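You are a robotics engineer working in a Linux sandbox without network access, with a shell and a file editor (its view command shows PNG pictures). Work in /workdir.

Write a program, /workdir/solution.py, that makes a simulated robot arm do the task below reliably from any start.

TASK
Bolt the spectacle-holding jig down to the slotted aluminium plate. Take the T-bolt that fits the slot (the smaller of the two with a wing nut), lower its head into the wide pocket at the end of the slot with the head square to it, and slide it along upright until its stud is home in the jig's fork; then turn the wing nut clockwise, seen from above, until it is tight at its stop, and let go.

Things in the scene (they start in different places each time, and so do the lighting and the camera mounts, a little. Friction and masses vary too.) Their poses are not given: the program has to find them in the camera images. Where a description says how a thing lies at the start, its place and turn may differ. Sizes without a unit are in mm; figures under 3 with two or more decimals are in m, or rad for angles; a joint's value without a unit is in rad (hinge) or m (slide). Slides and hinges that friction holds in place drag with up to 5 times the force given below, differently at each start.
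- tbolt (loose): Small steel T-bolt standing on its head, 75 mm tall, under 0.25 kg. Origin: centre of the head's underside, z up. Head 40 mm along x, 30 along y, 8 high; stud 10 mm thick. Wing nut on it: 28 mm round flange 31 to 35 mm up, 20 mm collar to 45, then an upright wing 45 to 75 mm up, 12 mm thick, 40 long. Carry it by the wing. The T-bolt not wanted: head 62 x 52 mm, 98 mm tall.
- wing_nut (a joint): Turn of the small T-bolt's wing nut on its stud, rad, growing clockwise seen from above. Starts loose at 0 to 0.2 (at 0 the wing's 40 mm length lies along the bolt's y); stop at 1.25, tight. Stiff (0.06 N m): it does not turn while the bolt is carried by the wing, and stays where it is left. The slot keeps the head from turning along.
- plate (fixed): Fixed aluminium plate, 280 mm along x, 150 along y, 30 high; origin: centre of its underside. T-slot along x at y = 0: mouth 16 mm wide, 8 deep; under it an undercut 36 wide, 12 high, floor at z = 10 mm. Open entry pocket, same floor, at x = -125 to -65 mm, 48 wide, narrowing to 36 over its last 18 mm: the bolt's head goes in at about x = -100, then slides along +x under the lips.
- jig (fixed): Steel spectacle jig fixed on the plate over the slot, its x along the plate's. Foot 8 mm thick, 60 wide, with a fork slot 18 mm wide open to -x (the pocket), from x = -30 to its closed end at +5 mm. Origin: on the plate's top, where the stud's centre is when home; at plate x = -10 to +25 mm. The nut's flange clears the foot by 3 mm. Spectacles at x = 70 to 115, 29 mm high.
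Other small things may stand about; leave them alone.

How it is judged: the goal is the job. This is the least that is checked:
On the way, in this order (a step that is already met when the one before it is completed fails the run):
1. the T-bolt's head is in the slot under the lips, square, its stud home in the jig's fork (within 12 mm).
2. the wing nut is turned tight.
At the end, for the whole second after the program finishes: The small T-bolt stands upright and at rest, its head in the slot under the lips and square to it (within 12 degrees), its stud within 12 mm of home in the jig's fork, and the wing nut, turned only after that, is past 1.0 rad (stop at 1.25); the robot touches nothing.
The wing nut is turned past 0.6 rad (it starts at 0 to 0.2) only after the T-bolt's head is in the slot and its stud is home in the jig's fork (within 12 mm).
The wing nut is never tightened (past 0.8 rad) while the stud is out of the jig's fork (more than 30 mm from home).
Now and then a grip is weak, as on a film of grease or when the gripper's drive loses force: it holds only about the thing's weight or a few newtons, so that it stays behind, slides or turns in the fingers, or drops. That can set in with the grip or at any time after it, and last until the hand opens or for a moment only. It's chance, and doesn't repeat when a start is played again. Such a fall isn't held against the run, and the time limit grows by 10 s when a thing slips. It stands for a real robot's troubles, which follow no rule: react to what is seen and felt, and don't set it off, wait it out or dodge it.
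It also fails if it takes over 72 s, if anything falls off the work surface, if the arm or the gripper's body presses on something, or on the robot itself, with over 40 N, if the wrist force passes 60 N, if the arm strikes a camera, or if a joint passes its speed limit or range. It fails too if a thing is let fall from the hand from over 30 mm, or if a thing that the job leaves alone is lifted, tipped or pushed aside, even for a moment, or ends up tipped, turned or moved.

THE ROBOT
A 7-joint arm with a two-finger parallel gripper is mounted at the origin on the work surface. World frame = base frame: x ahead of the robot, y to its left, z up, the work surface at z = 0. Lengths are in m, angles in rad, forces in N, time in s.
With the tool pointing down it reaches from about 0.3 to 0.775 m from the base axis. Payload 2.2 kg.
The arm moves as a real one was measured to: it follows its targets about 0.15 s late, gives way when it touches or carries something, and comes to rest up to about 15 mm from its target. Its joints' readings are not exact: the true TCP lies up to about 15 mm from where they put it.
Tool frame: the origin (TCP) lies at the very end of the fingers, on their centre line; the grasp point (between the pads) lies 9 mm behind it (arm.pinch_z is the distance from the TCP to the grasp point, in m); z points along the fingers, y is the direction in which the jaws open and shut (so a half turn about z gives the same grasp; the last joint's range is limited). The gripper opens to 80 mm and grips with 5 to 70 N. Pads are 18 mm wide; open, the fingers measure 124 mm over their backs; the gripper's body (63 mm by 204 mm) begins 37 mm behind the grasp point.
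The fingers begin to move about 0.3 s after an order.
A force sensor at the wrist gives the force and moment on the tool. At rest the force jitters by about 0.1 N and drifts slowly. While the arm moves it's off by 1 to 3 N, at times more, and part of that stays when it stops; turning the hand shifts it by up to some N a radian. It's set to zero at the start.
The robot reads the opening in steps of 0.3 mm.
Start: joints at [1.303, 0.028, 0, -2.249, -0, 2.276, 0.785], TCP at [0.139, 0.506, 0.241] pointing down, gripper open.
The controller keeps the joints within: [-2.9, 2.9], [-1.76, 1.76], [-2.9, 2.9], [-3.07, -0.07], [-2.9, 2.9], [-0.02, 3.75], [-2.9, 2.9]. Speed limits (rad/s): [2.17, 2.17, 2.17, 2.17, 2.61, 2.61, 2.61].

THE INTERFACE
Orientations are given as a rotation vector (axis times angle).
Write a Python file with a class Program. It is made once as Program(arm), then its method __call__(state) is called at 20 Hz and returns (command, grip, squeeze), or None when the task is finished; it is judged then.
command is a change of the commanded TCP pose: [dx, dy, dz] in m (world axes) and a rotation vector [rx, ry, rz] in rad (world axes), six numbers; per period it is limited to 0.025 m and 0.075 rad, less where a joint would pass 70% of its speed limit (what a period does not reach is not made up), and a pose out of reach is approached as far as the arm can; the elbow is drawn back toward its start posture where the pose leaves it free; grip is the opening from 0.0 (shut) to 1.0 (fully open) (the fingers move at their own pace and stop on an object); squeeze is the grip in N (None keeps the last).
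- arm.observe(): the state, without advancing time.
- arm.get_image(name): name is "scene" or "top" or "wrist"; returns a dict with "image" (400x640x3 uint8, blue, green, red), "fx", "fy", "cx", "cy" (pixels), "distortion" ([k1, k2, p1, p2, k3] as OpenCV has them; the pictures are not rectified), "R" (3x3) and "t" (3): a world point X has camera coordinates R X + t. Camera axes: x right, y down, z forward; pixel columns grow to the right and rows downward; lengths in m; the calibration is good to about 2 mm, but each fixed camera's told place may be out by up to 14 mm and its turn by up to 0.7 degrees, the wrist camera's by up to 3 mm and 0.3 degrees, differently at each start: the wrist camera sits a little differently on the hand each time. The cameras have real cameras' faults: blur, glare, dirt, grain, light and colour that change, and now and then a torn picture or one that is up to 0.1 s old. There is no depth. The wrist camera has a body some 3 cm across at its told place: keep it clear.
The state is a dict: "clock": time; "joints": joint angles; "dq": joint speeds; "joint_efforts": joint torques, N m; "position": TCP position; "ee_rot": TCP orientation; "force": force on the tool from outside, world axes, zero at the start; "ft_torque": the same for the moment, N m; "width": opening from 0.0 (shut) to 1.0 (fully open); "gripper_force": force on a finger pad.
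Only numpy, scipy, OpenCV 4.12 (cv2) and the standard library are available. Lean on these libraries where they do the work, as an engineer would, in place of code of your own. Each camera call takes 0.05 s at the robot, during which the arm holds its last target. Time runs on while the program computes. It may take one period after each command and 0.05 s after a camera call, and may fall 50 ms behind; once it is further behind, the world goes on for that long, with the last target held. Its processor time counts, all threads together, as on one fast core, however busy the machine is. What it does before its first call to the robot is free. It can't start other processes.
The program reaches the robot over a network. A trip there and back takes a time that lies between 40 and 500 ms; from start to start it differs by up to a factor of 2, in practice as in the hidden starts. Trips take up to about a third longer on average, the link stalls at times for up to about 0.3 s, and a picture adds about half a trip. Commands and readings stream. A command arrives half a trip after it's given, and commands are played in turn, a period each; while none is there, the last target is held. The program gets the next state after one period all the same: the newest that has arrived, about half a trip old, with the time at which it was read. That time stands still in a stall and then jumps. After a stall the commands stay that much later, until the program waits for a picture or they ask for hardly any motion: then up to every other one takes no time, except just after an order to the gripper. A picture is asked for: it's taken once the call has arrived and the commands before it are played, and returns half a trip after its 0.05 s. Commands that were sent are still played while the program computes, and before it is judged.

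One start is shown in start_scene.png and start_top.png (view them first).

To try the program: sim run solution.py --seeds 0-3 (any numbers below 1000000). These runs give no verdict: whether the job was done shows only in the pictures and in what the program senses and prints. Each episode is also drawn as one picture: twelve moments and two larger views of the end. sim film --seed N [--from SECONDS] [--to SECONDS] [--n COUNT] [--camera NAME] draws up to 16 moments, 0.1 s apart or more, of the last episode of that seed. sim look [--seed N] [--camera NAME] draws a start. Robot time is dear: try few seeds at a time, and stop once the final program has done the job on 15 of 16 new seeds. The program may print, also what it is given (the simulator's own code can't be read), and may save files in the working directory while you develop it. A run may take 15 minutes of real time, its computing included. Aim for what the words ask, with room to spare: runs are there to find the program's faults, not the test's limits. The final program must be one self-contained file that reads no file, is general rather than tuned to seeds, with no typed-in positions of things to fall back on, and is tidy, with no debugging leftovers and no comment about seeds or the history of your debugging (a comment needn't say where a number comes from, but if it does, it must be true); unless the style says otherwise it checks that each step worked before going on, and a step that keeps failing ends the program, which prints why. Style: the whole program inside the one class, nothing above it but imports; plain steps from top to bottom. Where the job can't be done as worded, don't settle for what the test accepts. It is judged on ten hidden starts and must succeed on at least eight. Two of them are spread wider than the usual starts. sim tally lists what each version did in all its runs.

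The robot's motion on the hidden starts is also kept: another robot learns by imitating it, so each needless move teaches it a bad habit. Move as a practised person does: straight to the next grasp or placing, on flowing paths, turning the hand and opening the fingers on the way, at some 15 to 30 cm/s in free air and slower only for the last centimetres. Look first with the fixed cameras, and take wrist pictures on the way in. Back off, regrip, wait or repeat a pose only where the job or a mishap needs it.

View /workdir/start_scene.png

View /workdir/start_top.png

```bash
cd /workdir; ls -la; sim --help; nproc; python3 -V
```

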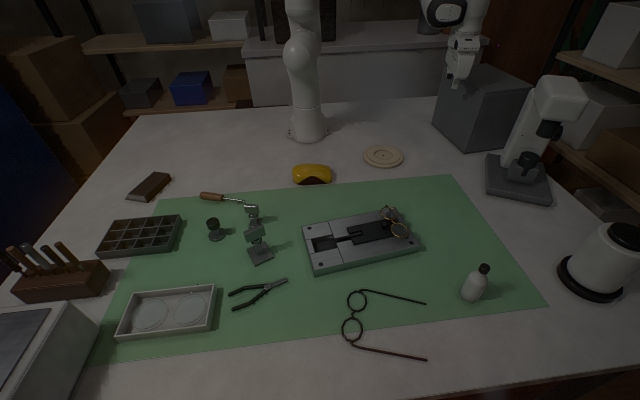

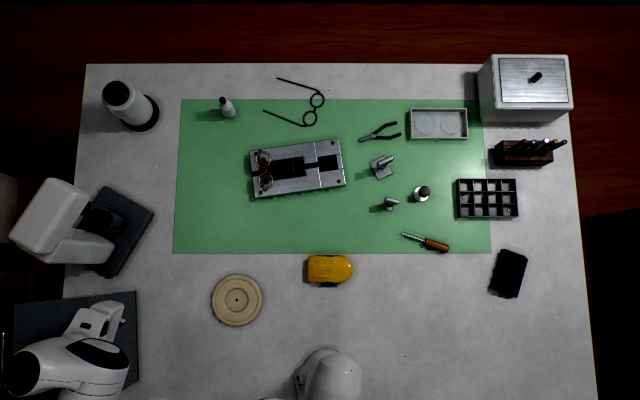

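```text
total 580
drwxr-xr-x  3 agent agent   4096 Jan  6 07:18 .
drwxr-xr-x 23 root  root    4096 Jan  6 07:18 ..
drwxr-xr-x  2 agent agent   4096 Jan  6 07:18 pics
-rw-r--r--  1 agent agent 270563 Jan  1  1970 start_scene.png
-rw-r--r--  1 agent agent 306344 Jan  1  1970 start_top.png
usage: sim [-h] {run,look,film,tally} ...

positional arguments:
  {run,look,film,tally}

options:
  -h, --help            show this help message and exit
4
Python 3.13.15
```

```bash
cd /workdir; sim run --help; sim look --help; sim film --help; ls pics; mkdir -p data
cat > probe.py <<'E'
import numpy as np, pickle, os, time
class Program:
    def __init__(s, arm):
        s.arm=arm
    def __call__(s, st):
        d={'state':st}
        for n in ('scene','top','wrist'):
            d[n]=s.arm.get_image(n); print(n, s.arm.observe()['clock'])
        k=len([f for f in os.listdir('data') if f.startswith('start')])
        pickle.dump(d,open('data/start_%d_%d.pkl'%(k,os.getpid()),'wb'))
        print(st, s.arm.pinch_z, [a for a in dir(s.arm) if a[0]!='_'])
        for n in ('scene','top','wrist'): print({a:b for a,b in d[n].items() if a!='image'})
        return None
E
time sim run probe.py --seeds 0; ls data pics
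```

```text
usage: sim run [-h] [--seeds SEEDS] [--film] program

positional arguments:
  program

options:
  -h, --help     show this help message and exit
  --seeds SEEDS
  --film
usage: sim look [-h] [--seed SEED] [--camera CAMERA]

options:
  -h, --help       show this help message and exit
  --seed SEED
  --camera CAMERA
usage: sim film [-h] [--seed SEED] [--from START] [--to STOP] [--n N]
                [--camera CAMERA]

options:
  -h, --help       show this help message and exit
  --seed SEED
  --from START
  --to STOP
  --n N
  --camera CAMERA
seed 0: ran (2.34 s)
  peaks (forces smoothed over 0.04 s; joint_speed as a share of its limit): {'wrist_N': 0.07, 'joint_speed': 0.0}
  printed:
    scene 0.2417
    top 0.5833
    wrist 0.9417
    {'clock': 0.0, 'joints': array([ 1.30289426e+00,  3.11622483e-02,  1.10936143e-04, -2.24811959e+00,
           -1.66635698e-08,  2.27635199e+00,  7.85410730e-01]), 'dq': array([-9.17796187e-04, -1.25310621e-03, -8.49162738e-04, -1.67269588e-04,
            2.34392583e-04,  9.02305900e-04,  2.51588356e-05]), 'joint_efforts': array([-5.33689463e-02, -3.01774046e+01,  6.90290986e-02,  2.12607836e+01,
            4.66122083e-01,  2.40391535e+00, -2.89973644e-02]), 'position': array([0.13889833, 0.50622443, 0.23960261]), 'ee_rot': array([ 2.49671223,  1.90391085, -0.00366074]), 'force': array([0., 0., 0.]), 'ft_torque': array([-0.00373422, -0.00241543, -0.00561686]), 'gripper_force': 0.0, 'width': 1.0017391304347827} 0.0088 ['PlanningError', 'get_image', 'observe', 'pinch_z']
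    {'fx': 290.09999999999997, 'fy': 290.09999999999997, 'cx': 326.8833333333333, 'cy': 200.46666666666667, 'distortion': array([0., 0., 0., 0., 0.]), 'R': array([[ 0.06306432,  0.99795357,  0.01056225],
           [ 0.68161733, -0.03533858, -0.73085498],
           [-0.72898608,  0.05329029, -0.68245105]]), 't': array([-0.03817283, -0.28325059,  1.22849195])}
    {'fx': 391.97, 'fy': 391.51, 'cx': 324.31, 'cy': 203.04, 'distortion': array([-5.293e-02,  5.821e-02,  7.000e-05,  2.400e-04, -1.911e-02]), 'R': array([[-0.01300156, -0.99991477,  0.0011888 ],
           [-0.98810944,  0.01266589, -0.15322961],
           [ 0.1532015 , -0.00316689, -0.9881899 ]]), 't': array([-5.02384043e-04,  4.92278609e-01,  1.11929632e+00])}
    {'fx': 391.36, 'fy': 390.91, 'cx': 322.73, 'cy': 199.64, 'distortion': array([-5.458e-02,  6.029e-02,  8.000e-05,  9.400e-04, -1.958e-02]), 'R': array([[ 0.96422852, -0.26506684,  0.00170962],
           [-0.24515846, -0.88931845,  0.38601817],
           [-0.10080023, -0.37262886, -0.92248959]]), 't': array([0.0194799 , 0.43422996, 0.5405751 ])}
1 run
data:
start_0_877.pkl

pics:

real	0m6.767s
user	0m0.027s
sys	0m0.004s
```

```bash
cd /workdir; sim look --seed 1; sim look --seed 1 --camera wrist; sim look --seed 1 --camera top; ls -la pics; sim tally
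python3 -c "
import pickle,cv2,glob,numpy as np
d=pickle.load(open(glob.glob('data/start_0*')[0],'rb'))
cv2.imwrite('a.png',np.vstack([d[n]['image'] for n in ('scene','top','wrist')]))
from scipy.spatial.transform import Rotation as Ro
for n in ('scene','top','wrist'): print(-d[n]['R'].T@d[n]['t'])
s=d['state'];R=Ro.from_rotvec(s['ee_rot']).as_matrix();w=d['wrist']
print(R, R.T@(-w['R'].T@w['t']-s['position']), R.T@w['R'].T)
"; python3 -c "import matplotlib" ; pip list 2>/dev/null
```

View /workdir/a.png

```text
picture: /workdir/pics/look_1.png
picture: /workdir/pics/look_2.png
picture: /workdir/pics/look_3.png
total 952
drwxr-xr-x 2 agent agent   4096 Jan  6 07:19 .
drwxr-xr-x 4 agent agent   4096 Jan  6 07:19 ..
-rw-r--r-- 1 agent agent 281963 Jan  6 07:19 look_1.png
-rw-r--r-- 1 agent agent 355593 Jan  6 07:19 look_2.png
-rw-r--r-- 1 agent agent 324823 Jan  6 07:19 look_3.png
version 1, probe.py: 1 runs, on seeds 0; peak wrist force 0 N, highest fall 0 mm, largest shift of a thing to be left alone 0 mm
The program as it stands hasn't run.
[ 1.09102938 -0.03738165  0.63177371]
[ 0.31494074 -0.0031928   1.18150958]
[0.14216217 0.59276607 0.33102095]
[[ 2.64614070e-01  9.64354078e-01 -7.78564835e-04]
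 [ 9.64349942e-01 -2.64615216e-01 -2.82451101e-03]
 [-2.92984881e-03 -3.40359835e-06 -9.99995708e-01]] [ 0.08405225 -0.01975305 -0.09166493] [[-4.73768529e-04 -9.23617545e-01 -3.83315021e-01]
 [ 9.99998423e-01 -1.09367722e-03  1.39929733e-03]
 [-1.71163848e-03 -3.83313753e-01  9.23616607e-01]]
Traceback (most recent call last):
  File "<string>", line 1, in <module>
    import matplotlib
ModuleNotFoundError: No module named 'matplotlib'
```

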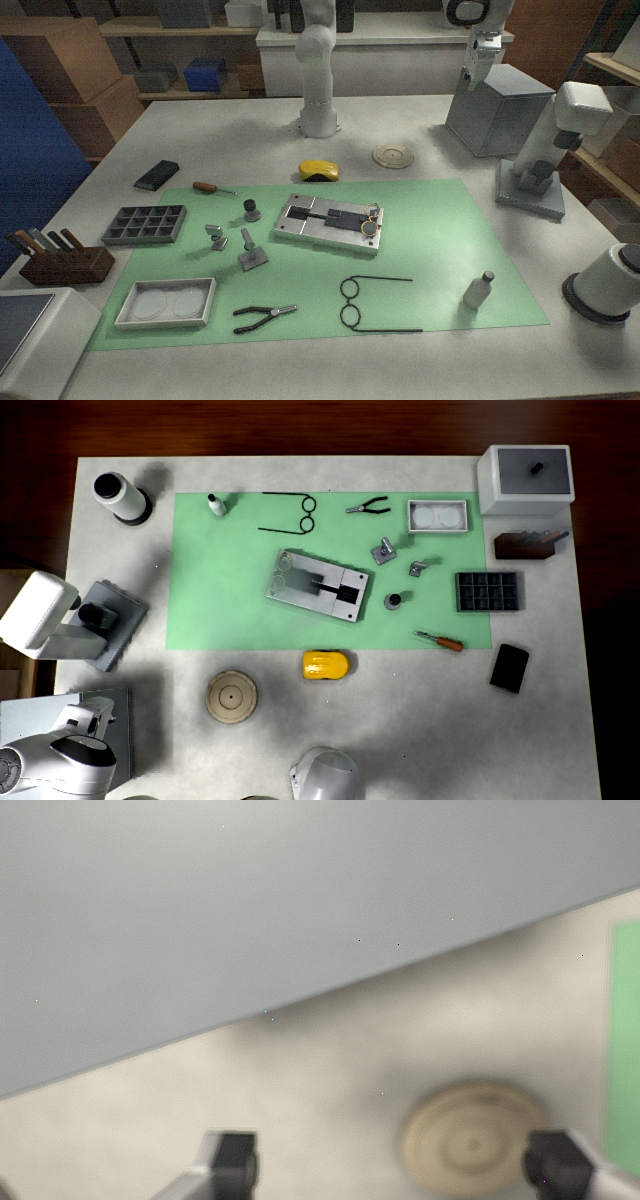

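```bash
cd /workdir; sed -i '/print(st/d;/for n in .*print({a/d' probe.py; rm data/*; for s in $(seq 0 15); do sim run probe.py --seeds $s | tr '\n' ' ' | sed 's/peaks.*printed//'; echo; mv data/start_* data/s$s.pkl; done
python3 -c "
import pickle,cv2,glob,numpy as np
T=[];S=[]
for i in range(16):
    d=pickle.load(open(f'data/s{i}.pkl','rb'))
    T.append(cv2.resize(d['top']['image'][70:270,200:500],None,fx=1.6,fy=1.6,interpolation=cv2.INTER_CUBIC))
    S.append(cv2.resize(d['scene']['image'][140:340,150:450],None,fx=1.6,fy=1.6,interpolation=cv2.INTER_CUBIC))
    print([(-d[n]['R'].T@d[n]['t']).round(3) for n in ('scene','top','wrist')])
for L,n in ((T,'a'),(S,'b')): cv2.imwrite(n+'.png',np.vstack([np.hstack(L[i:i+4]) for i in range(0,16,4)]))
"
```

View /workdir/a.png

View /workdir/b.png

```text
seed 0: ran (2.34 s)   :     scene 0.2417     top 0.5833     wrist 0.9417 1 run 
seed 1: ran (2.66 s)   :     scene 0.3083     top 0.7417     wrist 1.2333 1 run 
seed 2: ran (2.73 s)   :     scene 0.3333     top 0.8167     wrist 1.2833 1 run 
seed 3: ran (2.36 s)   :     scene 0.25     top 0.6167     wrist 0.9667 1 run 
seed 4: ran (2.29 s)   :     scene 0.2417     top 0.5667     wrist 0.9 1 run 
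seed 5: ran (2.99 s)   :     scene 0.5     top 1.0083     wrist 1.5333 1 run 
seed 6: ran (2.38 s)   :     scene 0.2583     top 0.6083     wrist 0.95 1 run 
seed 7: ran (2.63 s)   :     scene 0.3     top 0.75     wrist 1.2 1 run 
seed 8: ran (2.65 s)   :     scene 0.3333     top 0.7667     wrist 1.2167 1 run 
seed 9: ran (2.78 s)   :     scene 0.3333     top 0.8417     wrist 1.3083 1 run 
seed 10: ran (2.33 s)   :     scene 0.25     top 0.5667     wrist 0.9083 1 run 
seed 11: ran (2.68 s)   :     scene 0.3083     top 0.7583     wrist 1.2333 1 run 
seed 12: ran (2.82 s)   :     scene 0.3167     top 0.825     wrist 1.375 1 run 
seed 13: ran (2.43 s)   :     scene 0.2333     top 0.6333     wrist 1.0333 1 run 
seed 14: ran (2.74 s)   :     scene 0.3667     top 0.825     wrist 1.3083 1 run 
seed 15: ran (2.74 s)   :     scene 0.3667     top 0.8083     wrist 1.2917 1 run 
[array([ 1.091, -0.037,  0.632]), array([ 0.315, -0.003,  1.182]), array([0.142, 0.593, 0.331])]
[array([ 1.097, -0.056,  0.586]), array([0.288, 0.01 , 1.196]), array([0.142, 0.593, 0.331])]
[array([ 1.108, -0.025,  0.61 ]), array([0.306, 0.024, 1.21 ]), array([0.142, 0.593, 0.331])]
[array([ 1.11 , -0.038,  0.611]), array([0.318, 0.007, 1.21 ]), array([0.142, 0.593, 0.331])]
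[array([ 1.106, -0.016,  0.618]), array([ 0.29 , -0.004,  1.196]), array([0.142, 0.593, 0.331])]
[array([ 1.101, -0.045,  0.614]), array([0.302, 0.02 , 1.186]), array([0.142, 0.593, 0.331])]
[array([ 1.095, -0.036,  0.623]), array([ 0.325, -0.004,  1.194]), array([0.142, 0.593, 0.331])]
[array([ 1.083, -0.048,  0.588]), array([ 0.282, -0.003,  1.182]), array([0.142, 0.593, 0.331])]
[array([ 1.129, -0.033,  0.587]), array([0.323, 0.012, 1.199]), array([0.142, 0.593, 0.331])]
[array([ 1.094, -0.026,  0.601]), array([0.307, 0.012, 1.205]), array([0.142, 0.593, 0.331])]
[array([ 1.094, -0.025,  0.614]), array([ 0.329, -0.007,  1.208]), array([0.142, 0.593, 0.331])]
[array([ 1.084, -0.019,  0.611]), array([ 2.94e-01, -1.00e-03,  1.21e+00]), array([0.142, 0.593, 0.331])]
[array([ 1.096, -0.025,  0.62 ]), array([0.307, 0.015, 1.19 ]), array([0.142, 0.593, 0.331])]
[array([ 1.111, -0.03 ,  0.617]), array([0.326, 0.008, 1.209]), array([0.142, 0.593, 0.331])]
[array([ 1.108, -0.041,  0.606]), array([0.322, 0.014, 1.198]), array([0.142, 0.593, 0.331])]
[array([ 1.09 , -0.061,  0.595]), array([0.304, 0.011, 1.208]), array([0.142, 0.593, 0.331])]
```

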